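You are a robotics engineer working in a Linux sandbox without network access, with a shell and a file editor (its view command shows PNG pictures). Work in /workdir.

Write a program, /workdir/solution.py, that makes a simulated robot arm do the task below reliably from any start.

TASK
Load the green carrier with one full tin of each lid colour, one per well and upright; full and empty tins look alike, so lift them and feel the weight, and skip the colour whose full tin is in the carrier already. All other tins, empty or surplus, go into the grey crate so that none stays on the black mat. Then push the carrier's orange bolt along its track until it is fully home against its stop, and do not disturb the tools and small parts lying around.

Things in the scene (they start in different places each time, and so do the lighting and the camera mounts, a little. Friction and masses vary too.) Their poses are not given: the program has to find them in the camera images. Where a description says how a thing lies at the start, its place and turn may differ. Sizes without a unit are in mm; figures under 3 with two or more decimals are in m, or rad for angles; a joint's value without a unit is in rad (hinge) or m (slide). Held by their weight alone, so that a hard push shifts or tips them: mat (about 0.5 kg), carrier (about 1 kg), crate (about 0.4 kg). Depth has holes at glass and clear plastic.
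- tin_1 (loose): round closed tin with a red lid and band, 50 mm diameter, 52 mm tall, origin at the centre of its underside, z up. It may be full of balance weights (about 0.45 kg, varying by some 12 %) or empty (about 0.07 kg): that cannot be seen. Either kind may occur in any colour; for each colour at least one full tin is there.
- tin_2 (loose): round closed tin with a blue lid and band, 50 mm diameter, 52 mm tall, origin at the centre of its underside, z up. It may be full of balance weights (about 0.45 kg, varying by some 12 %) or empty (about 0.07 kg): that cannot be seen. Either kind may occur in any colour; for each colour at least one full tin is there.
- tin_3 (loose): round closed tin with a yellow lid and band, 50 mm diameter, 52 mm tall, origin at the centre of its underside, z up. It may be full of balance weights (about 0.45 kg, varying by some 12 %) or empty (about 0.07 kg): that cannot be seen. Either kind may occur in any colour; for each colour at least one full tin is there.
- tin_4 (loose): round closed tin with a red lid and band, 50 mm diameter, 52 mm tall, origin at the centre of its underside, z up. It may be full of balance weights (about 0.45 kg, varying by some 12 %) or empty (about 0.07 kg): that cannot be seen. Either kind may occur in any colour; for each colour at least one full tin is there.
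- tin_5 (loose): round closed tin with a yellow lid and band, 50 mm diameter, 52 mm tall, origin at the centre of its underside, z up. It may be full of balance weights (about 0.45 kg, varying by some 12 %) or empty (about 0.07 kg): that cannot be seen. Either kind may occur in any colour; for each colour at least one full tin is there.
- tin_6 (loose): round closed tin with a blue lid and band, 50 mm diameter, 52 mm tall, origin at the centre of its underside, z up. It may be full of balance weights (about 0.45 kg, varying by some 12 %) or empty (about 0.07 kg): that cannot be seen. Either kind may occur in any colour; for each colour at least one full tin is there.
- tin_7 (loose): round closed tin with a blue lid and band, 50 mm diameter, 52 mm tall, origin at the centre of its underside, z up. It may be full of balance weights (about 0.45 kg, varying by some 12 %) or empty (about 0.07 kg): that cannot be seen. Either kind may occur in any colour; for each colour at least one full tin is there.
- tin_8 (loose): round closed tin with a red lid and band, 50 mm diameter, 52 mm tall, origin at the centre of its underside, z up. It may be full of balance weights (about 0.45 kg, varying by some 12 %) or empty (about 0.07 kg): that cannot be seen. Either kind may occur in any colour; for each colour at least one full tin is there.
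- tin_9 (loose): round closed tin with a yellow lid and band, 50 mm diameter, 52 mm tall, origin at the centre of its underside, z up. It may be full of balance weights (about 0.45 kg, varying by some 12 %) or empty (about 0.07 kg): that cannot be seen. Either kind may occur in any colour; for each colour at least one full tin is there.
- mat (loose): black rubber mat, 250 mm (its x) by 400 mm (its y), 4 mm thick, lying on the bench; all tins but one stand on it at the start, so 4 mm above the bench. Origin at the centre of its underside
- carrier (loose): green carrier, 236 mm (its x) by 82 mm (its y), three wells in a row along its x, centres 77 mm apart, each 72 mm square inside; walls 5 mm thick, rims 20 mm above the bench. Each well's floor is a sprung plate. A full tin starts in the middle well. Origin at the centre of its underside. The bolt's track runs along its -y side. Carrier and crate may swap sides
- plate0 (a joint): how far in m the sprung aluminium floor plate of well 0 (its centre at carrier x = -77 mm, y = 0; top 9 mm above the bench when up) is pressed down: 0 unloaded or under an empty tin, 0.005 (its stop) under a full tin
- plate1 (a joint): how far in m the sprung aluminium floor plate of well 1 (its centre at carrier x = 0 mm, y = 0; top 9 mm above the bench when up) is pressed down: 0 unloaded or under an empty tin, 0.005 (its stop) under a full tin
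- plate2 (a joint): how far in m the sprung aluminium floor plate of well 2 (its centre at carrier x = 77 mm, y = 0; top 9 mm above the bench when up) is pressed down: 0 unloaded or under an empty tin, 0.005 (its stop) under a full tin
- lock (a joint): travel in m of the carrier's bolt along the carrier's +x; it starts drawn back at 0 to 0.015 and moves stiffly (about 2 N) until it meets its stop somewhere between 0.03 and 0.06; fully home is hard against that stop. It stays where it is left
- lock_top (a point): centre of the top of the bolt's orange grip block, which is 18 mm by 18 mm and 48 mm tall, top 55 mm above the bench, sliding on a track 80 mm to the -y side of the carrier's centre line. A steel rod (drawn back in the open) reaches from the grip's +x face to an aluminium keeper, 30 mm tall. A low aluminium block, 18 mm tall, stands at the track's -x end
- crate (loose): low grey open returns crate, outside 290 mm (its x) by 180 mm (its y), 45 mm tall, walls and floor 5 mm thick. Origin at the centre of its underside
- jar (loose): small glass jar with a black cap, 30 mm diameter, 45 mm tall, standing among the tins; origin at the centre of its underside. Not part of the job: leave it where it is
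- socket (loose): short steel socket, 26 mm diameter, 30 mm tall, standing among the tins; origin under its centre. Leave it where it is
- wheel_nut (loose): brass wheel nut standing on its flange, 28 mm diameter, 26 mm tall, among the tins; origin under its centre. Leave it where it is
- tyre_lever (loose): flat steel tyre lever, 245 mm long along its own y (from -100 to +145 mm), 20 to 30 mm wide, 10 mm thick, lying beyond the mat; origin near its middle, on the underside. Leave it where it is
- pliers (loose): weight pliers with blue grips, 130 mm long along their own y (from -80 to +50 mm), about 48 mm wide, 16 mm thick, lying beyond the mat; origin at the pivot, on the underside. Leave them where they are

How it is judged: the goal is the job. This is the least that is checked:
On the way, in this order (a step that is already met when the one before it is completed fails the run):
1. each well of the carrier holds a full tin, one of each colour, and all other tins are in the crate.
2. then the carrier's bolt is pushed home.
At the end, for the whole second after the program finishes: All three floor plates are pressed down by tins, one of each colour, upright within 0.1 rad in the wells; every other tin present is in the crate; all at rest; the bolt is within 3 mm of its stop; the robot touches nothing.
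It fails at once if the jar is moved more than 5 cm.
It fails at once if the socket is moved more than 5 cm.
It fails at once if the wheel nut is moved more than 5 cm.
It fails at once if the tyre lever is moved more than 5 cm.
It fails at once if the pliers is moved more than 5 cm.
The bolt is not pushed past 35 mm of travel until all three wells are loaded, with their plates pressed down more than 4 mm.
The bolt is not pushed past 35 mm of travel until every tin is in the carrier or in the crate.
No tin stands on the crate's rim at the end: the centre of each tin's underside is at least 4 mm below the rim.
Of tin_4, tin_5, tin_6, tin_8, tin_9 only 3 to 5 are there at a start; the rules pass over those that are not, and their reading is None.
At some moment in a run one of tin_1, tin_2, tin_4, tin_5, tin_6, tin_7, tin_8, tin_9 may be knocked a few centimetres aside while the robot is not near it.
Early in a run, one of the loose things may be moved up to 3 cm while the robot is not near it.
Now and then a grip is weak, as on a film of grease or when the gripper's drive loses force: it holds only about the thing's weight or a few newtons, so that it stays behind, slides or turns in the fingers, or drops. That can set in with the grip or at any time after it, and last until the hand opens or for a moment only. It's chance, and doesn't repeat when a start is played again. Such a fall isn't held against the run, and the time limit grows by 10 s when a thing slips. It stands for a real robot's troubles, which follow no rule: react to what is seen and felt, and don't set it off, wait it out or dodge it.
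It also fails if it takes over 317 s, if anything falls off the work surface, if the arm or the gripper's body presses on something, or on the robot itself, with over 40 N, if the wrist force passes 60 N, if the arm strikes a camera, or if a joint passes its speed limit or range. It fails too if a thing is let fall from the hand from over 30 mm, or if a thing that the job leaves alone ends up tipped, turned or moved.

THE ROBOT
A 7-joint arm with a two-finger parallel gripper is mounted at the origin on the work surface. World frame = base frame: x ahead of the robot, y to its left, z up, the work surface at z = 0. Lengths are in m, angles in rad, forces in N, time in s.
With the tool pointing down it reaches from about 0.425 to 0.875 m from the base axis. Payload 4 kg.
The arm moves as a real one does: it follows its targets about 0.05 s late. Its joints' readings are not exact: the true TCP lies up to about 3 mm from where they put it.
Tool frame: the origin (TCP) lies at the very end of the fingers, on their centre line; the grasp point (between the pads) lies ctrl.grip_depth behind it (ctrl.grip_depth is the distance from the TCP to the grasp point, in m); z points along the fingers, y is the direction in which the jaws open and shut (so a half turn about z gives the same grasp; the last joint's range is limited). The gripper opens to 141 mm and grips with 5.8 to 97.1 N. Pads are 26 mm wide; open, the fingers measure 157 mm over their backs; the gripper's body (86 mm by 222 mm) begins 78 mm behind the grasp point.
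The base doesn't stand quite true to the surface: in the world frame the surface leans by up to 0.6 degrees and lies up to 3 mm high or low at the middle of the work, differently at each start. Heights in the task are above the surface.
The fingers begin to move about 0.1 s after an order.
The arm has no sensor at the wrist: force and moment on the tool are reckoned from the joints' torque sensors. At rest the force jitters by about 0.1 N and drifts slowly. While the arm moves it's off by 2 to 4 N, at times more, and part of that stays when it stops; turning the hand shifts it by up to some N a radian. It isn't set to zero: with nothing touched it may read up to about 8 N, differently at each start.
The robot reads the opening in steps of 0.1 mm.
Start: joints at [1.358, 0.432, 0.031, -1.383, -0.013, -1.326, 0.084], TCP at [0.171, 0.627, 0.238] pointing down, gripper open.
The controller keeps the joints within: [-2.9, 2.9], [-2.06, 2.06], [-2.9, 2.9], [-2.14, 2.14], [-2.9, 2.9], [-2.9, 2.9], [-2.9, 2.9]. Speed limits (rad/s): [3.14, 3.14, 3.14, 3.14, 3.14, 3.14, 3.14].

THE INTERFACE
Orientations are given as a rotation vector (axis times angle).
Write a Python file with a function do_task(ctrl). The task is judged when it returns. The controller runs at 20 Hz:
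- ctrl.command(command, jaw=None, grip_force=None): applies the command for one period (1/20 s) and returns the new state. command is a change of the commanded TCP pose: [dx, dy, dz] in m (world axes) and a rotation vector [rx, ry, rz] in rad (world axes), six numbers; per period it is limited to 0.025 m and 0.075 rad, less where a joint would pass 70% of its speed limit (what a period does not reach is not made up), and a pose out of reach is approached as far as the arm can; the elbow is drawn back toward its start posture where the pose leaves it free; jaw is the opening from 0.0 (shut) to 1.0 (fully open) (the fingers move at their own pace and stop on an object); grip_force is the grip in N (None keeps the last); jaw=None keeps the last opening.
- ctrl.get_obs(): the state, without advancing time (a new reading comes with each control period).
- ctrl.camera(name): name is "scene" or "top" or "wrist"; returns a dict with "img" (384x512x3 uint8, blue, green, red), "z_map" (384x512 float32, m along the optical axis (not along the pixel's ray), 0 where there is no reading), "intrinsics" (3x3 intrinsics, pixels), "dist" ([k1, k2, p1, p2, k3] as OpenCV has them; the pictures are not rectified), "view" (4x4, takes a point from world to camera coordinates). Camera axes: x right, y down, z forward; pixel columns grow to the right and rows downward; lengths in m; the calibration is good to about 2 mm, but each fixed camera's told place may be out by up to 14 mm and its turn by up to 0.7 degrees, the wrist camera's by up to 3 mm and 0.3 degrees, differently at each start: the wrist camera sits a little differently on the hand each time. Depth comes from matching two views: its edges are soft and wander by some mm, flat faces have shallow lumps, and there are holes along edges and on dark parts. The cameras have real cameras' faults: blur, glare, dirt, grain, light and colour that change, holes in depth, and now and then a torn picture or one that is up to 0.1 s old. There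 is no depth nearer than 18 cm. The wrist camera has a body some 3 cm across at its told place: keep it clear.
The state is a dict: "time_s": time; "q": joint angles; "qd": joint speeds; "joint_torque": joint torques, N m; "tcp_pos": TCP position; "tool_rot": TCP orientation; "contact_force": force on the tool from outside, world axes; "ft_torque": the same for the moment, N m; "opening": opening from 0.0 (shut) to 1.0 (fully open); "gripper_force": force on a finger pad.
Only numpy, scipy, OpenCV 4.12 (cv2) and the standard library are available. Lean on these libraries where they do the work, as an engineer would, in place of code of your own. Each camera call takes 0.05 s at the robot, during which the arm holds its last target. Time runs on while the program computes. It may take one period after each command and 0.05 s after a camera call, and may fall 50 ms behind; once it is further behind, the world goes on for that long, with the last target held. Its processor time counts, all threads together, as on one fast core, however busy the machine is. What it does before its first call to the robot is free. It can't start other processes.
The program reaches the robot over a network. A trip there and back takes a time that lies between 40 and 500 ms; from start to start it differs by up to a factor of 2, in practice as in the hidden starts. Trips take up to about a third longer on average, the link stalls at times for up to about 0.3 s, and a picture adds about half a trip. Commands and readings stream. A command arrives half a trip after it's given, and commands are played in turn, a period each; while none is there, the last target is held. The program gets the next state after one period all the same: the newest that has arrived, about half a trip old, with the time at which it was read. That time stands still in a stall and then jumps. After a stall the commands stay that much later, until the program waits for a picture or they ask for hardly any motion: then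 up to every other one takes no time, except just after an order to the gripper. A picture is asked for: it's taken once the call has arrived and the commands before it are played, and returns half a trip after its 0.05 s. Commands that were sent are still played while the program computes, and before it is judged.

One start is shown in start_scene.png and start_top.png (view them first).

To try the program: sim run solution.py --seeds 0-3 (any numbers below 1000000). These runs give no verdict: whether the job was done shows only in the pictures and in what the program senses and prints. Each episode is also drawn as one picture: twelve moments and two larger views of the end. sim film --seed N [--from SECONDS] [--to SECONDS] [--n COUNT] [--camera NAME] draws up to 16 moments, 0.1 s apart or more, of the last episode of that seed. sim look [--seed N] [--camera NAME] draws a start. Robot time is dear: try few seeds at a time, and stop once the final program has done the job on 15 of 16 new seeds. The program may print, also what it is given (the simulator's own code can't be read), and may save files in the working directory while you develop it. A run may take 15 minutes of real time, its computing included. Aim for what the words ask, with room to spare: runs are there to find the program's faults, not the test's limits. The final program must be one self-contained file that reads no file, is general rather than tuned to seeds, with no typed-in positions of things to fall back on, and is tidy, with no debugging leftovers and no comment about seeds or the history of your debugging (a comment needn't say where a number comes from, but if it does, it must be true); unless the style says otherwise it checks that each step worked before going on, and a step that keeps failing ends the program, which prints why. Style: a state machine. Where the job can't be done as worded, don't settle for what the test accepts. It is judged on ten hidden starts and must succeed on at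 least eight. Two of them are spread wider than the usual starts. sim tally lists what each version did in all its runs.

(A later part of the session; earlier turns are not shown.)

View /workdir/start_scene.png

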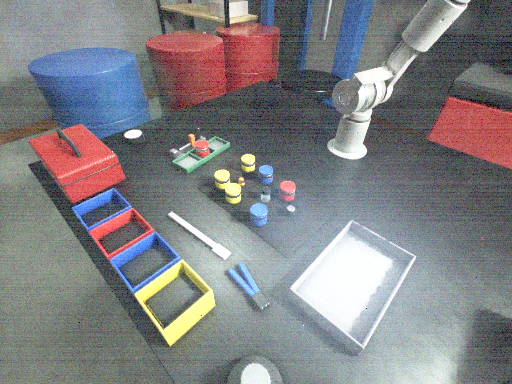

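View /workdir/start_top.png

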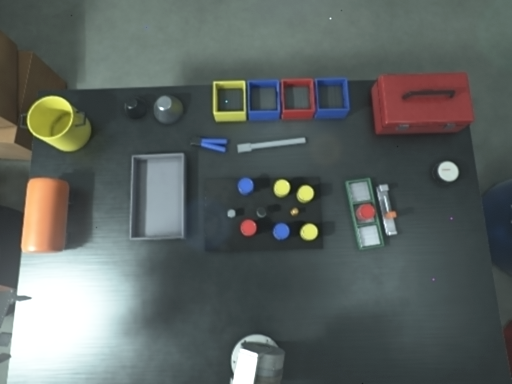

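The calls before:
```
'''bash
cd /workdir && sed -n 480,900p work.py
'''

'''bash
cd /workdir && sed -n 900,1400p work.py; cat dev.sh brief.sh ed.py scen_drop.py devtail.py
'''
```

```text
        along = offset @ self.axis
        return along, np.linalg.norm(offset - along[:, None] * self.axis, axis=1)

    def distance(self, points):
        """Signed distance of the points from the tin's surface."""
        along, radial = self.coordinates(points)
        a, r = np.abs(along) - TIN_HEIGHT / 2, radial - TIN_RADIUS
        return np.hypot(np.maximum(a, 0), np.maximum(r, 0)) + np.minimum(np.maximum(a, r), 0)


def fit_cylinder(points, start):
    """Refine a tin's pose on surface points; also returns the share of points that fit."""
    points, across = points[::max(1, len(points) // 300)], start.across

    def tin_at(p):
        axis = start.axis + p[3:] @ across / TIN_RADIUS
        return Tin(start.centre + p[:3], axis / np.linalg.norm(axis))

    fit = least_squares(lambda p: np.r_[tin_at(p).distance(points), 0.05 * p], np.zeros(5),
                        loss="cauchy", f_scale=0.0015, x_scale=0.005, max_nfev=25, ftol=1e-4)
    tin = tin_at(fit.x)
    return tin, np.mean(np.abs(tin.distance(points)) < 0.0015)


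def centre_on_face(tin, points):
    """Slide a fitted tin to the middle of the face it shows; returns the share of it seen."""
    for _ in range(3):
        along, radial = tin.coordinates(points)
        if tin.tilt < 0.8:
            face = points[(np.abs(along - TIN_HEIGHT / 2) < 0.003) & (radial < TIN_RADIUS + 0.003)]
            if len(face) < 50:
                return 0.0
            in_mm = ((face - tin.centre) @ tin.across.T * 1000).astype(np.float32)
            hull = cv2.moments(cv2.convexHull(in_mm))
            shift = np.array([hull["m10"], hull["m01"]]) / hull["m00"] / 1000 @ tin.across
            share = hull["m00"] * 1e-6 / (np.pi * TIN_RADIUS ** 2)
        else:
            side = along[(np.abs(radial - TIN_RADIUS) < 0.002) & (np.abs(along) < 0.031)
                         & (points[:, 2] - tin.centre[2] - along * tin.axis[2] > 0.008)]
            if len(side) < 50:
                return 0.0
            ends = np.percentile(side, [2, 98])
            shift, share = ends.mean() * tin.axis, np.ptp(ends) / TIN_HEIGHT
        tin.centre = tin.centre + shift
    return share


def measure_tin(view, xy):
    """The tin at about xy, with its upper end taken for the lid; None unless wholly in view."""
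    close = gap(view.points, xy) < 0.06
    points, solid = view.points[close], view.points[close & view.solid]
    middle = solid[gap(solid, xy) < 0.015, 2]
    if len(middle) < 30:
        return None
    top = np.percentile(middle, 90)
    upper = solid[solid[:, 2] > max(top - 0.028, 0.024)]
    for _ in range(4):
        surface = upper[gap(upper, xy) < 0.028]
        if len(surface) < 100:
            return None
        xy = surface[:, :2].mean(axis=0)
    tin, share = fit_cylinder(surface, Tin(np.r_[xy, top - TIN_HEIGHT / 2], UP))
    if share < 0.9:
        axes = [np.r_[heading(a), 0.0] for a in np.arange(4) * np.pi / 4]
        axes += [np.r_[heading(a), 1.0] / np.sqrt(2) for a in np.arange(6) * np.pi / 3]
        fits = [fit_cylinder(surface, Tin(np.r_[xy, top - 0.025 - 0.012 * a[2]], a)) for a in axes]
        tin, share = max(fits + [(tin, share + 0.05)], key=lambda fit: fit[1])
    if tin.axis[2] < 0:
        tin.axis = -tin.axis
    return tin if share > 0.65 and centre_on_face(tin, points) > 0.75 else None


class Box:
    """An open box (carrier or crate), located by the tops of its walls."""

    def __init__(self, name, half_size, dividers, wall_heights):
        self.name, self.band = name, wall_heights
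        self.half = np.array(half_size)
        self.cross_walls = np.array([-half_size[0], *dividers, half_size[0]])
        self.xy, self.yaw = None, 0.0

    def to_local(self, points, pose=None):
        x, y, yaw = (*self.xy, self.yaw) if pose is None else pose
        c, s = np.cos(yaw), np.sin(yaw)
        return (np.asarray(points)[..., :2] - (x, y)) @ np.array([[c, -s], [s, c]])

    def to_world(self, local):
        c, s = np.cos(self.yaw), np.sin(self.yaw)
        return np.asarray(local) @ np.array([[c, s], [-s, c]]) + self.xy

    def covers(self, points, border):
        return np.all(np.abs(self.to_local(points)) < self.half + border, axis=-1)

    def wall_distance(self, local):
        beyond = np.maximum(np.abs(local) - self.half, 0)
        to_long = np.hypot(np.abs(local[..., 1]) - self.half[1], beyond[..., 0])
        to_cross = np.abs(local[..., :1] - self.cross_walls).min(axis=-1)
        return np.minimum(to_long, np.hypot(to_cross, beyond[..., 1]))

    def outline(self):
        """Points along the middle of the walls, in the world."""
        xs, ys = (np.arange(-h, h, 0.002) for h in self.half)
        local = [(x, y) for y in (-self.half[1], self.half[1]) for x in xs]
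        return self.to_world(local + [(x, y) for x in self.cross_walls for y in ys])

    def match(self, top, anywhere):
        """Best coarse pose on a height raster, and its score: anywhere, or near the last pose."""
        cell = 2 * Bench.CELL
        in_band = ((top > self.band[0]) & (top < self.band[1])).astype(np.float32)
        in_band = cv2.resize(in_band, None, fx=0.5, fy=0.5, interpolation=cv2.INTER_AREA)
        size = int(np.linalg.norm(self.half + 0.02) / cell)
        grid = np.moveaxis(np.mgrid[-size:size + 1, -size:size + 1], 0, -1) * cell
        image, corner = np.pad(in_band, size), np.zeros(2, int)
        yaws = np.radians(np.arange(-90, 90, 4))
        if not anywhere:
            corner = np.maximum((self.xy - Bench.ORIGIN) // cell - 10, 0).astype(int)
            image = image[corner[0]:, corner[1]:][:2 * size + 21, :2 * size + 21]
            yaws = self.yaw + np.radians(np.arange(-12, 13, 3))
        best, pose = -np.inf, None
        for yaw in yaws:
            distance = self.wall_distance(self.to_local(grid, (0, 0, yaw)))
            wall, beside = distance < 0.005, (distance > 0.009) & (distance < 0.018)
            template = (wall / wall.sum() - beside / beside.sum()).astype(np.float32)
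            score = cv2.matchTemplate(image, template, cv2.TM_CCORR)
            spots = Bench.ORIGIN + (np.moveaxis(np.indices(score.shape), 0, -1) + corner + 0.5) * cell
            if not anywhere:
                # A partial view fits many poses: leave the last one only for a clear gain.
                shift = gap(spots, self.xy)
                score = score * (1 - 0.2 * np.minimum(shift / 0.016, 1) - shift)
            peak = np.unravel_index(score.argmax(), score.shape)
            if score[peak] > best:
                best, pose = score[peak], np.r_[spots[peak], yaw]
        return pose, best

    def locate(self, points, least_score, anywhere=False):
        """Update the pose; False, and no change, if too little of the walls is in view."""
        top = Bench.raster(points)
        pose, score = self.match(top, anywhere)
        self.score = score  # DEV
        if score < least_score:
            return False
        walls = points[(points[:, 2] > self.band[0]) & (points[:, 2] < self.band[1])]
        walls = walls[(self.wall_distance(self.to_local(walls, pose)) < 0.009)
                      & (top[Bench.cells(walls)] < self.band[1])]
        walls = walls[::max(1, len(walls) // 1500)]
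        prior = pose if anywhere else np.r_[self.xy, self.yaw]

        def residuals(p):
            return np.r_[self.wall_distance(self.to_local(walls, p)), (p - prior) * (1.5, 1.5, 0.15)]

        fit = least_squares(residuals, pose, loss="soft_l1", f_scale=0.003,
                            x_scale=(0.01, 0.01, 0.1), max_nfev=20)
        self.xy, self.yaw = fit.x[:2], fit.x[2]
        return True


class Obstacles:
    """Horizontal room around points, from everything that rises to about their height."""

    LAYER = 0.006

    def __init__(self, bench, crate, without=None):
        self.height = np.nan_to_num(bench.height)
        if without is not None:
            cells = np.nonzero(self.height > 0.008)
            own = without.distance(np.c_[Bench.place(cells), self.height[cells]]) < 0.005
            self.height[cells[0][own], cells[1][own]] = 0
        self.height = np.maximum(cv2.medianBlur(self.height, 3), bench.clutter)
        for xy in crate.outline():
            Bench.paint_disc(self.height, xy, 0.002, CRATE_RIM)
        self.layers = {}

    def room(self, points):
        layer = np.clip(points[..., 2] // self.LAYER - 1, 2, 30).astype(int)
        rows, cols = Bench.cells(points)
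        room = np.empty(layer.shape)
        for k in np.unique(layer):
            if k not in self.layers:
                self.layers[k] = Bench.distance_to(self.height >= k * self.LAYER)
            room[layer == k] = self.layers[k][rows[layer == k], cols[layer == k]]
        return room

    def hand_room(self, tcp, yaw, pitch, opening):
        """Least room around fingers and body; `tcp` holds one or many (x, y, height).

        There is none if the closing fingers would pinch something against the tin.
        """
        def fingers(ys):
            return [(x, side * y, z) for x in np.linspace(-0.5, 0.5, 5) * FINGER_WIDTH
                    for y in ys for side in (-1, 1) for z in (0, -0.025, -0.05)]

        def least(shape):
            return self.room(tcp[..., None, :] + hand_rotation(yaw, pitch).apply(shape)).min(axis=-1)

        body = [(x, y, -BODY_SETBACK - z) for x in np.linspace(-1, 1, 5) * BODY_HALF_X
                for y in np.linspace(-1, 1, 11) * BODY_HALF_Y for z in (0, 0.025)]
        room = np.minimum(least(fingers([opening / 2, opening / 2 + FINGER_THICKNESS])),
                          least(body) - 0.012)
        closing = least(fingers(np.arange(TIN_RADIUS + 0.001, opening / 2, 0.004)))
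        return np.where(closing > 0.003, room, 0.0)

    def route(self, start, goal, yaws, pitches, fragile):
        """A smooth curve along which a falling tin would most likely land on bare bench."""
        span = goal - start
        normal = np.array([-span[1], span[0]]) / max(gap(span), 0.2)
        bows = np.linspace(-0.2, 0.2, 11)
        shapes = np.array([(a, b, lead) for a in bows for b in bows for lead in (0.05, 0.33)])
        first = start + shapes[:, 2:] * span + shapes[:, :1] * normal
        second = goal - shapes[:, 2:] * span + shapes[:, 1:2] * normal
        t = np.linspace(0, 1, 60)[:, None]
        curves = ((1 - t) ** 3 * start + 3 * t * (1 - t) ** 2 * first[:, None]
                  + 3 * t ** 2 * (1 - t) * second[:, None] + t ** 3 * goal)
        strides = gap(curves[:, 1:], curves[:, :-1])
        progress = strides.cumsum(axis=1) / (strides.sum(axis=1, keepdims=True) + 1e-9)
        tcp = at_height(curves[:, 1:], CARRY_HEIGHT)
        cost = (1 + 4 * np.clip((0.04 - self.room(tcp * (1, 1, 0))) / 0.02, 0, 1)
                + 15 * np.clip((0.06 - Bench.distance_to(fragile)[Bench.cells(tcp)]) / 0.04, 0, 1)
                + 200 * ~reachable(tcp, np.interp(progress, (0, 1), yaws),
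                                   np.interp(progress, (0, 1), pitches))
                + 200 * (self.room(tcp) < 0.06))
        return curves[(cost * strides).sum(axis=1).argmin()]


# -------------------------------------------------------------------------- planning

@dataclass
class Grasp:
    tcp: np.ndarray         # x, y, height
    yaw: float
    pitch: float
    opening: float
    upright: bool           # whether the tin is to be set down standing, or else lying
    set_pitch: float        # the hand's pitch for that


def plan_grasp(tin, obstacles, must_stand, present_yaw):
    """The roomiest grasp across the tin that lets the hand set it down well.

    Turning about the jaw axis rights a tilted tin.  Where one turn cannot do that,
    the tin is set down lying, to be righted from a better place.
    """
    facing = azimuth(tin.centre)
    if gap(tin.axis) < 0.08:
        yaws = facing + np.radians(np.arange(-90, 91, 7.5))
    else:
        yaws = facing + wrap(azimuth(tin.axis) + np.array([0, np.pi]) - facing)
    options = []
    for yaw in yaws:
        lean = np.arctan2(tin.axis[:2] @ heading(yaw), tin.axis[2]) * (tin.tilt > 0.08)
        pads = tin.centre + GRIP_ABOVE_MIDDLE * np.cos(lean) * tin.axis
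        for pitch in np.linspace(-MAX_PITCH, MAX_PITCH, 17):
            tcp = pads + hand_rotation(yaw, pitch).apply(PAD_SETBACK * UP)
            if not reachable(tcp, yaw, pitch):
                continue
            for final_lean in (0.0, np.pi / 2, -np.pi / 2):
                set_pitch = wrap(pitch - lean + final_lean)
                if abs(set_pitch) < MAX_PITCH + 0.07:
                    lying_cost = (final_lean != 0) * (0.03 if must_stand else 0.002)
                    cost = 0.015 * abs(set_pitch) + 0.008 * abs(pitch) + lying_cost
                    cost += 0.002 * abs(yaw - present_yaw)
                    options.append((cost, tcp, yaw, pitch, final_lean == 0, set_pitch))
    best, best_score = None, -np.inf
    for cost, tcp, yaw, pitch, upright, set_pitch in sorted(options, key=lambda o: o[0])[:80]:
        for opening in (0.074, 0.066, 0.060):
            room = obstacles.hand_room(tcp, yaw, pitch, opening)
            score = min(room, opening / 2 - TIN_RADIUS + 0.006) + 0.1 * min(room, 0.03) - cost
            if room > 0.0015 and score > best_score:
                best, best_score = Grasp(tcp, yaw, pitch, opening, upright, set_pitch), score
    return best


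# --------------------------------------------------------------------- state machine

class State(Enum):
    SURVEY = auto()         # map the bench, find carrier and crate
    CHOOSE = auto()         # pick the next tin to handle
    MEASURE = auto()        # look at it from close by, plan the grasp
    GRASP = auto()
    WEIGH = auto()
    LOAD = auto()           # into a well
    DISCARD = auto()        # into the crate
    PARK = auto()           # onto free bench, to be taken up anew
    RECOVER = auto()
    AUDIT = auto()          # map afresh and count the tins
    PUSH_BOLT = auto()
    DONE = auto()


class Job:
    def __init__(self, ctrl):
        self.ctrl = ctrl
        self.arm = Arm(ctrl)
        self.bench = Bench()
        self.carrier = Box("carrier", (0.1155, 0.0385), (-0.0385, 0.0385), (0.0135, 0.026))
        self.crate = Box("crate", (0.1425, 0.0875), (), (0.028, 0.050))
        self.wells = [None, None, None]     # colour of the full tin seated in each
        self.tin_count = 0
        self.slips = self.parkings = 0
        self.not_tins = []                  # places where a close look showed no tin
        self.put_off = []                   # places where a tin could not be taken for now
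        self.found_empty = []               # places in the crate, in order of weighing
        self.reweighed = Counter()          # tins taken back out of the crate, by colour
        self.up_to_date = set()             # what has been checked since a tin was last moved
        self.in_doubt = set()               # boxes that were not as expected
        self.setbacks = Counter()
        self.failed_state = None
        self.bolt_start = None
        # The tin being handled.
        self.target = self.tin = self.colour = self.grip = self.held = None
        self.tare = self.weight = None

    def run(self):
        state = State.SURVEY
        while state is not State.DONE:
            try:
                following = getattr(self, state.name.lower())()
                self.setbacks[state] = 0
                state = following
            except Setback as setback:
                self.say(f"{state.name}: {setback}")
                self.slips += isinstance(setback, Slip)
                self.setbacks[state] += 1
                if self.setbacks[state] >= MAX_SETBACKS:
                    raise GiveUp(f"{state.name} keeps failing: {setback}") from None
                self.failed_state = state
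                state = state if state is State.SURVEY else State.RECOVER

    def say(self, text):
        print(f"{self.arm.obs['time_s']:6.1f} s  {text}")

    # ---- looking

    def look(self):
        self.arm.come_to_rest()
        view = View(self.ctrl.camera("wrist"), self.bench, self.arm)
        self.bench.add(view)
        return view

    def go(self, xy, height, yaw):
        """Take the empty hand to a place; close to the base it has to lean outward."""
        pos = at_height(xy, self.bench.z(xy, height))
        poses = [(yaw, 0.0)] + [(azimuth(pos), pitch) for pitch in np.arange(0.1, MAX_PITCH, 0.1)]
        for pose in poses:
            if reachable(pos, *pose):
                return self.arm.travel(pos, *pose)
        raise Setback(f"{np.round(xy, 2)} is out of reach")

    def sweep(self, radius=0.54, azimuths=(0.75, 0.25, -0.25, -0.75)):
        """Map the reachable part of the bench from high up; returns all the points seen."""
        self.arm.set_jaws(JAW_STROKE)
        views = []
        for angle in sorted(azimuths, reverse=bool(self.arm.pos[1] > 0)):
            self.go(radius * heading(angle), SURVEY_HEIGHT, angle / 3)
            views.append(self.look())
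        return np.vstack([view.points for view in views])

    def wide_sweep(self):
        return np.vstack([self.sweep(0.42, (1.0, 0.5, 0.0, -0.5, -1.0)),
                          self.sweep(0.66, (0.6, 0.0, -0.6))])

    def find(self, box, points):
        """Locate a box anywhere among the points."""
        if not box.locate(points, 0.3, anywhere=True):
            raise Setback(f"cannot find the {box.name}")
        if box is self.carrier:
            # The walls look the same from both ends; the bolt's rod and keeper tell -y from +y.
            top, track = Bench.raster(points), np.arange(-0.08, 0.08, 0.002)
            sides = [top[Bench.cells(box.to_world([(x, y) for x in track]))] for y in (TRACK_Y, -TRACK_Y)]
            fittings = [np.sum((side > 0.014) & (side < 0.036)) for side in sides]
            box.yaw = wrap(box.yaw + np.pi * (fittings[1] > fittings[0]))

    def inspect(self, box):
        """Look at the carrier or the crate from above, and bring its pose up to date."""
        self.arm.set_jaws(JAW_STROKE)
        height = INSPECT_HEIGHT + (0.05 if box is self.crate else 0.0)
        for attempt, shift in enumerate((0.045, 0.015, 0.045)):
            if attempt == 2:
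                self.find(box, self.sweep())
            yaw = outward_yaw(box.yaw, box.xy)
            self.go(box.xy - shift * heading(yaw), height, yaw)
            view = self.look()
            if box.locate(view.points, 0.33):
                self.say(f"  inspect {box.name} score {box.score:.2f} {np.round(box.xy*1000,1)} {box.yaw:.3f}")  # DEV
                self.up_to_date.add(box)
                self.in_doubt.discard(box)
                return view
        raise Setback(f"cannot make out the {box.name}")

    def confirm_below(self, box, view):
        """Update a box's pose from the partial view past the held tin."""
        before = np.r_[box.xy, box.yaw]  # DEV
        if not box.locate(view.points, 0.08):
            self.in_doubt.add(box)
            raise Setback(f"the {box.name} is not seen below the tin")
        self.say(f"  {box.name} shift {np.round((np.r_[box.xy, box.yaw]-before)*1000,1)} score {box.score:.2f}")  # DEV

    def well(self, k):
        return self.carrier.to_world((WELL_X[k], 0.0))

    def seated(self, view, k):
        """Whether a tin stands upright in well k and holds its plate down."""
        tin = measure_tin(view, self.well(k))
        if tin is None:
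            return False
        # Lids read about a millimetre low.
        underside = tin.centre[2] - TIN_HEIGHT / 2 + 0.001
        self.say(f"  well {k}: {self.bench.colour_at(self.well(k))} underside {underside*1000:.1f} tilt {tin.tilt:.3f} at {np.round(self.carrier.to_local(tin.centre)*1000,1)}")  # DEV
        return bool(underside < (PLATE_UP + PLATE_DOWN) / 2 and tin.tilt < 0.07
                    and gap(tin.centre, self.well(k)) < 0.02)

    def confirm_seated(self, view, k):
        """As `seated`, but a doubt is settled by a second look from close by."""
        if self.seated(view, k):
            return True
        yaw = outward_yaw(self.carrier.yaw, self.carrier.xy)
        self.go(self.well(k) - 0.03 * heading(yaw), HOVER_HEIGHT + 0.02, yaw)
        return self.seated(self.look(), k)

    def inspect_wells(self):
        """Strike off the wells whose tins are not seated."""
        view = self.inspect(self.carrier)
```

```text
        view = self.inspect(self.carrier)
        for k in range(3):
            if self.wells[k] and not self.confirm_seated(view, k):
                self.wells[k] = None
        return view

    def in_crate(self, blob):
        inside = np.all(np.abs(self.crate.to_local(blob.xy)) < CRATE_INSIDE - 0.017)
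        if not inside or blob.top > CRATE_FLOOR + TIN_HEIGHT + 0.005:
            return False
        return not (self.slips and blob.level and self.bench.shows_bare_metal(blob.xy, blob.top))

    def sort_blobs(self):
        """The tins on the map that still need handling, and those in the crate."""
        ignored = [self.well(k) for k in range(3) if self.wells[k]] + self.not_tins
        loose, crated = [], []
        for blob in self.bench.blobs():
            if blob.top > 0.08 or all(gap(blob.xy, xy) > 0.025 for xy in ignored):
                (crated if self.in_crate(blob) else loose).append(blob)
        return loose, crated

    def wanted(self, colour):
        return colour not in self.wells

    # ---- states: finding the next tin

    def survey(self):
        if not self.bench.samples:
            overview = View(self.ctrl.camera("top"), self.bench)
            self.bench.add_clutter(overview)
            self.bench.add_colours(overview)
        points = self.sweep()
        if self.setbacks[State.SURVEY]:
            points = np.vstack([points, self.wide_sweep()])
        self.find(self.carrier, points)
        self.find(self.crate, points)
        self.say(f"  carrier {self.carrier.xy} {self.carrier.yaw:.3f} {self.carrier.score:.2f} crate {self.crate.xy} {self.crate.yaw:.3f} {self.crate.score:.2f}")  # DEV
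        if not self.confirm_seated(self.inspect(self.carrier), 1):
            raise Setback("cannot make out the tin in the middle well")
        self.wells[1] = self.bench.colour_at(self.well(1))
        if not self.wells[1]:
            raise Setback("cannot tell the colour of the tin in the middle well")
        colours = [self.bench.colour_at(b.xy) for b in self.sort_blobs()[0] if b.level]
        colours = [colour for colour in colours if colour]
        self.tin_count = 1 + len(colours)
        self.say(f"{self.wells[1]} is loaded already; to sort: {', '.join(colours)}")
        return State.CHOOSE

    def choose(self):
        """Stacked tins go first, toppled and awkward ones last; work away from the crate."""
        for box in list(self.in_doubt):
            self.inspect(box)
        loose, crated = self.sort_blobs()
        if loose:
            self.target = min(loose, key=lambda b: (
                sum(gap(b.xy, xy) < 0.02 for xy in self.put_off),
                b.top < 0.08, not b.level, gap(b.xy, self.crate.xy)))
            # A tin may only seem out of place because its box has been shifted.
            if self.carrier not in self.up_to_date and self.carrier.covers(self.target.xy, 0.02):
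                self.inspect_wells()
                return State.CHOOSE
            if self.crate not in self.up_to_date and self.crate.covers(self.target.xy, 0.01):
                self.inspect(self.crate)
                return State.CHOOSE
            return State.MEASURE
        if State.AUDIT not in self.up_to_date:
            return State.AUDIT
        missing = [colour for colour in COLOURS if self.wanted(colour)]
        if not missing:
            return State.PUSH_BOLT
        # Every colour has a full tin, so this one fell into the crate or was misjudged.
        suspects = [b for b in crated if self.bench.colour_at(b.xy) in (missing[0], None)]
        if self.reweighed[missing[0]] >= 2 * len(suspects):
            raise GiveUp(f"no full {missing[0]} tin was found")
        self.reweighed[missing[0]] += 1
        self.target = min(suspects, key=lambda b: max(
            [turn for turn, xy in enumerate(self.found_empty) if gap(xy, b.xy) < 0.02], default=-1))
        return State.MEASURE

    def measure(self):
        xy = self.target.xy
        self.arm.set_jaws(0.09)
        yaw = azimuth(xy) / 2
        for attempt in range(4):
            height = max(HOVER_HEIGHT, self.target.top + 0.085) + 0.015 * attempt
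            self.go(xy - 0.015 * heading(yaw), height, yaw)
            view = self.look()
            near = [b.xy for b in self.bench.blobs() if gap(b.xy, xy) < 0.045]
            if not near:
                raise Setback("the tin is no longer there")
            seen = min(near, key=lambda spot: gap(spot, xy))
            moved, xy = gap(seen, xy) > 0.015, seen
            if not moved:
                self.tin, self.colour = measure_tin(view, xy), self.bench.colour_at(xy)
                if self.tin and self.colour:
                    break
                yaw = azimuth(xy) + 0.8 * (-1) ** attempt
        else:
            self.not_tins.append(xy)
            raise Setback(f"the thing at {np.round(xy, 2)} does not look like a tin")
        if self.lid_is_down(self.tin):
            self.tin.axis = -self.tin.axis
        obstacles = Obstacles(self.bench, self.crate, without=self.tin)
        self.grip = plan_grasp(self.tin, obstacles, self.wanted(self.colour), self.arm.yaw)
        if self.grip is None:
            self.put_off.append(xy)
            raise Setback("there is no room for the fingers")
        self.say(f"  tin {self.colour} {np.round(self.tin.centre*1000,1)} tilt {self.tin.tilt:.3f} axis {np.round(self.tin.axis,2)} grasp yaw {self.grip.yaw:.2f} pitch {self.grip.pitch:.2f} set {self.grip.set_pitch:.2f} {self.grip.upright} open {self.grip.opening} room {obstacles.hand_room(self.grip.tcp,self.grip.yaw,self.grip.pitch,self.grip.opening)*1000:.1f}")  # DEV
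        return State.GRASP

    def lid_is_down(self, tin):
        """The lid is coloured; the other end and the wall next to it are bare metal."""
        if tin.tilt < 0.8:
            top = tin.centre[2] + TIN_HEIGHT / 2 * tin.axis[2]
            face = tin.centre + TIN_HEIGHT / 2 * tin.axis
            return self.slips > 0 and self.bench.shows_bare_metal(face, top)
        points, pixels = self.bench.seen_at(tin.centre, 0.04)
        along, _ = tin.coordinates(points)
        on_tin = np.abs(tin.distance(points)) < 0.003
        strength = colour_votes(pixels).sum(axis=1)
        self.say("  profile " + " ".join(f"{strength[on_tin & (np.abs(along - a) < .002)].mean():.2f}" for a in np.arange(-.026, .027, .004)))  # DEV
        ends = [strength[on_tin & (side * along > 0.019)] for side in (1, -1)]
        upper, lower = (end.sum() / (len(end) + 1) for end in ends)
        return lower > upper

    # ---- states: handling a tin

    def grasp(self):
        arm, grip, tin = self.arm, self.grip, self.tin
        z = self.bench.z(grip.tcp, grip.tcp[2])
        arm.set_jaws(grip.opening)
        arm.move(at_height(grip.tcp, z + 0.085), grip.yaw, grip.pitch)
        if not arm.settle():
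            self.put_off.append(tin.centre)
            raise Setback("the arm cannot get above the tin")
        mark = len(arm.readings)
        brink = self.bench.z(grip.tcp, tin.centre[2] + tin.half_height)
        if arm.lower(z, brink + FINGER_WIDTH / 2 * abs(np.sin(grip.pitch))) > 0.004:
            self.put_off.append(tin.centre)
            raise Setback("the fingers met something on the way down")
        self.tare, self.weight = arm.sinking_force(mark), None
        self.up_to_date.clear()
        arm.grip_force = GRIP_FORCE
        arm.set_jaws(0.0)
        arm.wait_for_jaws()
        if abs(arm.opening - 2 * TIN_RADIUS) > 0.0025:
            arm.set_jaws(grip.opening)
            arm.wait_for_jaws()
            self.put_off.append(tin.centre)
            raise Setback("the fingers did not close on a tin alone")
        arm.holding = True
        to_hand = arm.rot.inv()
        self.held = Tin(to_hand.apply(tin.centre - grip.tcp), to_hand.apply(tin.axis))
        arm.move_to_z(max(self.bench.z(grip.tcp, CARRY_HEIGHT), z + 0.07), speed=0.1)
        arm.settle()
        self.bench.erase(tin)
        if abs(grip.set_pitch) > 0.45:
            return State.PARK
        if not self.wanted(self.colour):
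            return State.DISCARD
        return State.WEIGH if grip.upright else State.PARK

    def weigh(self):
        """Compare the force on a downward stroke with that on the way down empty-handed.

        The force error depends on the direction of motion and freezes at a stop, hence
        the like strokes.  An unclear result is improved by more of them.
        """
        arm, top, mark = self.arm, self.arm.pos[2], len(self.arm.readings)
        middle = (EMPTY_WEIGHT + FULL_WEIGHT) / 2
        for _ in range(3):
            arm.move_to_z(top - 0.045, speed=0.07)
            arm.move_to_z(top, speed=0.15)
            self.weight = self.tare - arm.sinking_force(mark)
            if abs(self.weight - middle) > 0.9:
                break
        full = self.weight > middle
        self.say(f"{self.colour} tin weighs {self.weight:.1f} N: {'full' if full else 'empty'}")
        return State.LOAD if full else State.DISCARD

    def carry(self, xy, yaw):
        """Take the tin to above xy, look, and update its pose in the fingers."""
        arm = self.arm
        obstacles = Obstacles(self.bench, self.crate)
        fragile = (obstacles.height > 0.009).astype(np.uint8)
        for blob in self.bench.blobs():
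            Bench.paint_disc(fragile, blob.xy, TIN_RADIUS + 0.008, 0)
        cells = np.nonzero(fragile)
        spots = Bench.place(cells)
        fragile[cells] = ~(self.crate.covers(spots, 0.012) | self.carrier.covers(spots, (0.012, 0.065)))
        route = obstacles.route(arm.pos[:2], xy, (arm.yaw, yaw),
                                (arm.pitch, self.grip.set_pitch), fragile > 0)
        arm.move(at_height(xy, self.bench.z(xy, CARRY_HEIGHT)), yaw, self.grip.set_pitch,
                 via=route, speed=0.22)
        view = self.look()
        points = view.in_hand[np.abs(view.in_hand[:, 1]) < 0.018]
        if len(points) > 1000:
            starts = [Tin(self.held.centre + slide * arm.rot.inv().apply(-UP), self.held.axis)
                      for slide in (0.0, 0.012)]
            tin, share = max((fit_cylinder(points, start) for start in starts), key=lambda fit: fit[1])
            self.say(f"  held {np.round(tin.centre*1000,1)} {np.round(tin.axis,3)} share {share:.2f} n {len(points)} expected {np.round(self.held.centre*1000,1)} {np.round(self.held.axis,3)}")  # DEV
            if share > 0.75:
                self.held = Tin(tin.centre * (1, 0, 1), tin.axis)
        return view

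    def set_down(self, xy, yaw, floor, rim=None):
        """Put the held tin on a floor at xy, inside a rim if there is one; let go and rise."""
        arm, pitch = self.arm, self.grip.set_pitch
        if self.grip.upright:
            turned = np.arctan2(self.held.axis[0], -self.held.axis[2])
            pitch = np.clip(-turned, min(pitch, -0.45), max(pitch, 0.45))
        # Near the base a slight lean gains reach; the tin rocks upright when it is let go.
        pitch = reaching_pitch(at_height(xy, floor + 0.03), yaw, pitch + np.array([0, 0.04, 0.08, 0.12]))
        rot = hand_rotation(yaw, pitch)
        tin = Tin(rot.apply(self.held.centre), rot.apply(self.held.axis))
        tcp = xy - tin.centre[:2]
        z = self.bench.z(xy, floor + tin.half_height - tin.centre[2] + 0.0005)
        if gap(tcp, arm.pos) > 0.002 or abs(yaw - arm.yaw) + abs(pitch - arm.pitch) > 0.025:
            arm.move(at_height(tcp, arm.pos[2]), yaw, pitch)
        arm.grip_force = SET_DOWN_GRIP_FORCE
        short = arm.lower(z, z + rim - floor if rim else None)
        self.say(f"  set down short {short*1000:.1f} pitch {pitch:.2f}")  # DEV
        if short > (min(rim - floor - 0.005, 0.02) if rim else 0.02):
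            arm.grip_force = GRIP_FORCE
            self.in_doubt.update((self.carrier, self.crate))
            raise Setback("the tin met something on its way down")
        arm.holding = False
        arm.set_jaws(RELEASE_OPENING)
        arm.wait_for_jaws()
        arm.move_to_z(z + 0.07, speed=0.2)

    def load(self):
        blobs = self.bench.blobs()
        free = [k for k in range(3)
                if not self.wells[k] and all(gap(b.xy, self.well(k)) > 0.055 for b in blobs)]
        if not free:
            return State.PARK
        k = min(free, key=lambda k: gap(self.well(k)))
        yaw = outward_yaw(self.carrier.yaw, self.carrier.xy)
        self.confirm_below(self.carrier, self.carry(self.well(k) - 0.015 * heading(yaw), yaw))
        self.set_down(self.well(k), outward_yaw(self.carrier.yaw, self.carrier.xy),
                      PLATE_DOWN, CARRIER_RIM)
        self.wells[k] = self.colour
        self.inspect_wells()
        if not self.wells[k]:
            raise Setback(f"the {self.colour} tin does not sit on a pressed plate")
        self.say(f"{self.colour} is loaded in well {k}")
        return State.CHOOSE

    def crate_spot(self):
        """A free place in the crate and the hand's yaw for it; the far side fills first."""
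        obstacles, pitch = Obstacles(self.bench, self.crate), self.grip.set_pitch
        local = np.array([(x, y) for x in np.arange(-0.105, 0.106, 0.0075)
                          for y in np.arange(-0.05, 0.051, 0.01)])
        spots = self.crate.to_world(local)
        girth = TIN_RADIUS if self.grip.upright else np.hypot(TIN_RADIUS, TIN_HEIGHT / 2) - 0.004
        tin_room = obstacles.room(at_height(spots, 0.0)) - girth
        rows = [(x, y) for x in (-0.09, 0.0, 0.09) for y in (-0.04, 0.04)]
        disorder = gap(local[:, None], rows).min(axis=1)
        liking = 0.01 * gap(spots, self.carrier.xy) + 0.005 * gap(spots) - 0.15 * disorder
        options = []
        for turn in np.radians([0, 45, -45, 90]):
            yaw = outward_yaw(self.crate.yaw + turn, self.crate.xy)
            middles = at_height(spots, CRATE_FLOOR + TIN_HEIGHT / 2)
            tcp = middles - hand_rotation(yaw, pitch).apply(self.held.centre)
            room = np.minimum(tin_room, obstacles.hand_room(tcp, yaw, pitch, RELEASE_OPENING) + 0.004)
            room = np.where(reachable(tcp, yaw, pitch), room, -1.0)
            score = np.minimum(room, 0.009) + liking - 0.001 * abs(turn)
            k = score.argmax()
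            options.append((score[k], room[k], spots[k], yaw))
        _, room, xy, yaw = max(options, key=lambda option: option[0])
        if room < 0.004:
            raise Setback("there is no room in the crate")
        return xy, yaw

    def discard(self):
        self.confirm_below(self.crate, self.carry(*self.crate_spot()))
        xy, yaw = self.crate_spot()
        self.set_down(xy, yaw, CRATE_FLOOR, CRATE_RIM)
        if self.weight is not None:
            self.found_empty.append(xy)
        self.inspect(self.crate)
        if not any(gap(b.xy, xy) < 0.05 for b in self.sort_blobs()[1]):
            raise Setback("the tin is not seen in the crate")
        self.say(f"{self.colour} tin is in the crate")
        self.say(f"  at {np.round(self.crate.to_local(xy)*1000)}")  # DEV
        return State.CHOOSE

    def parking_spot(self):
        """The nearest even, empty place that leaves room to take the tin up again."""
        arm, floor = self.arm, self.bench.floor
        obstacles = Obstacles(self.bench, self.crate)
        level = cv2.medianBlur(np.nan_to_num(floor), 5)
        steps = cv2.morphologyEx(level, cv2.MORPH_GRADIENT, np.ones((3, 3))) > 0
        even = Bench.distance_to(steps | np.isnan(self.bench.height) | (obstacles.height > 0.008))
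        spots = np.array([r * heading(a) for r in np.arange(0.47, 0.75, 0.02)
                          for a in np.arange(-1.0, 1.0, 0.035)])
        spots = spots[(even[Bench.cells(spots)] > 0.04) & ~self.crate.covers(spots, 0.0)]
        middles = at_height(spots, TIN_HEIGHT / 2)
        set_pitch = self.grip.set_pitch
        options = []
        for yaw in arm.yaw + np.radians(np.arange(-150, 151, 15)):
            poses = [(middles - hand_rotation(yaw, set_pitch).apply(self.held.centre), set_pitch)]
            poses += [(middles + hand_rotation(yaw, pitch).apply(PAD_SETBACK * UP), pitch)
                      for pitch in ([0.0] if self.grip.upright else [MAX_PITCH, -MAX_PITCH])]
            room = np.min([obstacles.hand_room(tcp, yaw, pitch, 0.074) for tcp, pitch in poses], axis=0)
            poses = [(tcp, yaw, pitch) for tcp, pitch in poses]
            poses += [(at_height(arm.pos[:2] + t * (spots - arm.pos[:2]), CARRY_HEIGHT),
                       arm.yaw + t * (yaw - arm.yaw), arm.pitch + t * (set_pitch - arm.pitch))
                      for t in np.linspace(0.1, 0.9, 5)]
            good = (room > 0.015) & np.all([reachable(*pose) for pose in poses], axis=0)
            cost = gap(spots, arm.pos) + 0.08 * abs(yaw - arm.yaw) - 10 * np.minimum(room, 0.04)
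            options += [(cost[k], spots[k], yaw) for k in np.flatnonzero(good)]
        if not options:
            raise GiveUp("there is no free place to put the tin down")
        _, xy, yaw = min(options, key=lambda option: option[0])
        return xy, yaw, level[Bench.cells(xy)]

    def park(self):
        self.parkings += 1
        if self.parkings > MAX_PARKINGS:
            raise GiveUp("tins keep having to be put down and taken up again")
        xy, yaw, floor = self.parking_spot()
        self.carry(xy, yaw)
        self.set_down(xy, yaw, floor)
        self.say(f"{self.colour} tin is put down {'upright' if self.grip.upright else 'lying'}")
        self.look_around(xy)
        return State.CHOOSE

    def look_around(self, xy):
        yaw = azimuth(xy) / 2
        self.arm.set_jaws(JAW_STROKE)
        station = np.clip(gap(xy) - 0.05, 0.36, 0.68) * heading(azimuth(xy))
        self.go(station, SURVEY_HEIGHT - 0.06, yaw)
        self.look()

    def recover(self):
        """Get the hand clear and see how things lie now."""
        arm = self.arm
        height = CARRY_HEIGHT if arm.holding else HOVER_HEIGHT
        arm.move_to_z(max(arm.pos[2], self.bench.z(arm.pos, height)), speed=0.15)
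        arm.come_to_rest()
        if arm.holding:
            first_time = self.setbacks[self.failed_state] == 1
            return self.failed_state if first_time else State.PARK
        self.look_around(arm.pos)
        return State.CHOOSE

    # ---- states: finishing

    def audit(self):
        """The bolt is only pushed when every tin is accounted for."""
        self.not_tins = []
        for search in (self.sweep, self.wide_sweep):
            search()
            loose, crated = self.sort_blobs()
            found = len(loose) + len(crated) + sum(colour is not None for colour in self.wells)
            if loose or found >= self.tin_count:
                break
        else:
            if self.slips:
                raise GiveUp(f"only {found} of {self.tin_count} tins can be found")
        self.say(f"wells: {self.wells}; {len(crated)} tins in the crate, {len(loose)} loose")
        self.up_to_date.add(State.AUDIT)
        return State.CHOOSE

    def find_bolt(self, view):
        """The bolt's grip block in the carrier's frame."""
        local = self.carrier.to_local(view.points[np.abs(view.points[:, 2] - BOLT_TOP) < 0.005])
        local = local[(np.abs(local[:, 1] - TRACK_Y) < 0.014) & (np.abs(local[:, 0]) < 0.12)]
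        if len(local) < 40:
            raise Setback("cannot see the bolt")
        local = local[gap(local, np.median(local, axis=0)) < BOLT_SIZE]
        return np.percentile(local, [4, 96], axis=0).mean(axis=0)

    def drive_bolt(self):
        """Push from just behind the bolt until it is hard against its stop.

        The carrier gives way under little more force than the bolt takes.  So a rise in
        force only hints at the stop; the proof is that a further short push meets a firm
        force or is seen to move the carrier.
        """
        arm = self.arm
        # Sloping down, the fingers' friction presses the carrier on rather than lifting it.
        forward = np.r_[heading(self.carrier.yaw), 0.0]
        course = forward + (self.bench.plane[:2] @ forward[:2] - 0.03) * UP
        origin, zero = arm.pos, arm.gauge(arm.readings[-4:], -forward).mean()

        def force():
            return np.median(arm.gauge(arm.readings[-3:], -forward)) - zero

        def push(distance, limit):
            """Returns whether the force reached the limit on the way."""
            for _ in range(round(distance / 0.0004)):
                arm.step(arm.pos + 0.0004 * course)
                if force() > limit:
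                    return True
            return False

        def carrier_shift():
            before = self.carrier.to_world((0.0, TRACK_Y))
            arm.settle()
            if not self.carrier.locate(View(self.ctrl.camera("wrist"), self.bench, arm).points, 0.08):
                raise Setback("lost sight of the carrier")
            shift = (self.carrier.to_world((0.0, TRACK_Y)) - before) @ forward[:2]
            self.say(f"  at {gap(arm.pos, origin)*1000:.1f} force {force():.2f} shift {shift*1000:.1f} score {self.carrier.score:.2f}")  # DEV
            return shift

        carrier_shift()
        push(0.018, 1.1)
        push(0.005, BUMP_FORCE)
        drag = np.median(arm.gauge(arm.readings[-6:], -forward)) - zero
        self.say(f"  drag {drag:.2f}")  # DEV
        felt, shift = False, carrier_shift()
        while gap(arm.pos, origin) < BOLT_MOST_TRAVEL + 0.025:
            if shift > 0.003:
                return
            if felt or shift > 0.0012:
                if push(0.0028, BUMP_FORCE) or carrier_shift() > 0.0019:
                    return
                drag = force()
            felt, shift = push(0.008, drag + 0.8), carrier_shift()
            drag = drag if felt else min(drag, force() + 0.2)
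        raise Setback("the bolt's stop was not met")

    def push_bolt(self):
        arm = self.arm
        bolt = self.find_bolt(self.inspect_wells())
        if None in self.wells:
            return State.CHOOSE
        self.bolt_start = bolt[0] if self.bolt_start is None else self.bolt_start
        start = self.carrier.to_world(bolt - ((BOLT_SIZE + FINGER_WIDTH) / 2 + 0.009, 0))
        yaw = outward_yaw(self.carrier.yaw, self.carrier.xy)
        pitch = reaching_pitch(at_height(start, PUSH_HEIGHT), yaw, np.array([0, 0.1, 0.2, 0.3]))
        start -= (BOLT_TOP - PUSH_HEIGHT) * np.tan(pitch) * heading(self.carrier.yaw)
        arm.set_jaws(0.002)
        arm.travel(at_height(start, self.bench.z(start, CARRY_HEIGHT)), yaw, pitch)
        arm.come_to_rest()
        if arm.lower(self.bench.z(start, PUSH_HEIGHT), self.bench.z(start, BOLT_TOP)) > 0.004:
            raise Setback("the fingers met something behind the bolt")
        before = np.r_[self.carrier.xy, self.carrier.yaw]  # DEV
        try:
            self.drive_bolt()
        finally:
            arm.move(arm.pos - 0.006 * np.r_[heading(self.carrier.yaw), 0.0])
            arm.move_to_z(self.bench.z(start, CARRY_HEIGHT))
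        travel = self.find_bolt(self.inspect_wells())[0] - self.bolt_start
        self.say(f"  bolt from {bolt*1000} carrier shift {np.round((np.r_[self.carrier.xy, self.carrier.yaw]-before)*1000,1)}")  # DEV
        if None in self.wells:
            raise GiveUp("a tin was unseated while the bolt was pushed")
        if travel < BOLT_LEAST_TRAVEL - 0.003:
            raise Setback("the bolt has hardly moved")
        self.say(f"the bolt is home after {travel * 1000:.0f} mm")
        return State.DONE


def do_task(ctrl):
    job = Job(ctrl)
    try:
        job.run()
        job.say("done")
    except GiveUp as reason:
        job.say(f"stopped: {reason}")
#!/bin/bash
cd /workdir; grep -v '# DEV$' work.py > solution.py; cat work.py $2 devtail.py > dev.py
for s in $1; do ( sim run dev.py --seeds $s > data/out$s.txt 2>&1; f=$(grep -o 'data/r[0-9]*.pkl' data/out$s.txt); [ -n "$f" ] && mv $f data/s$s.pkl ) & done; wait
for s in $1; do cat data/out$s.txt; done
grep -v -E -e ' held .*share (0.9|1.0)' -e 'set down short 0.0 pitch -?0.0' -e ' well [012]:.*underside [34]' -e '  at \[' -e 'tin is in the crate' -e 'tilt 0.0.*pitch 0.00 set 0.00 True open 0.074' -e 'shift \[ *-?[0-4]\.[0-9]* +-?[0-4]\..*score' -e SAVED -e ' inspect .*score 0.[5-9]' -e ' force .* shift ' -e profile -e '^1 run'
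s=open('work.py').read()
def rep(a,b):
    global s
    assert s.count(a)==1,(s.count(a),a)
    s=s.replace(a,b)
def between(a,b,new):
    global s
    i=s.index(a); j=s.index(b,i); s=s[:i]+new+s[j:]
def save(): open('work.py','w').write(s)


def _scenario(job):
    """let go of some tins in mid-carry, to exercise the recovery"""
    arm=job.arm; move,step=arm.move,arm.step
    st=dict(n=0,t=None,rng=None)
    def mv(pos,yaw=None,pitch=None,via=None,**k):
        if arm.holding and via is not None:
            st['rng']=st['rng'] or np.random.default_rng(int(job.carrier.xy[0]*1e6))
            st['n']+=1
            if st['n'] in (1,3,5,7):
                T=(0.5+gap(via[1:],via[:-1]).sum()/.24)/PERIOD
                st['t']=-int(T*st['rng'].uniform(.3,.85))
        return move(pos,yaw,pitch,via=via,**k)
    def sp(*a):
        if st['t'] is not None:
            st['t']+=1
            if st['t']==0: arm.set_jaws(.056); job.say(f'DROP at {arm.pos.round(3)}')
            if st['t']==6: arm.set_jaws(0); st['t']=None
        return step(*a)
    arm.move,arm.step=mv,sp
    job.run()


import pickle as _pk, time as _tm, traceback as _tb
class _Rec:
    def __init__(s,c): s.c=c; s.log=[]; s.frames=[]; s.grip_depth=c.grip_depth; s.job=None
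    def get_obs(s): return s.c.get_obs()
    def command(s,*a,**k):
        o=s.c.command(*a,**k); s.log.append(dict(o,cmd=s.job.arm.pos.copy(),hold=s.job.arm.holding,jaw=k.get('jaw'),yaw=s.job.arm.yaw)); return o
    def camera(s,n):
        f=s.c.camera(n); s.frames.append((n,len(s.log),s.log[-1] if s.log else None,f)); return f
def do_task(ctrl):
    r=_Rec(ctrl); job=Job(r); r.job=job
    try:
        (globals().get('_scenario') or Job.run)(job); job.say('done')
    except GiveUp as e: job.say(f'stopped: {e}')
    except Exception: print(_tb.format_exc())
    name='data/r%d.pkl'%(_tm.time_ns()//1000%10**9); print('SAVED',name)
    fr=[(n,i,o,dict(f,img=f['img'][:384 if n!='wrist' else 280],z_map=(f['z_map'][:384 if n!='wrist' else 280]*1e4).astype('u2'))) for n,i,o,f in r.frames[-80:]]
    _pk.dump(dict(log=r.log,frames=fr,height=job.bench.height),open(name,'wb'))
```

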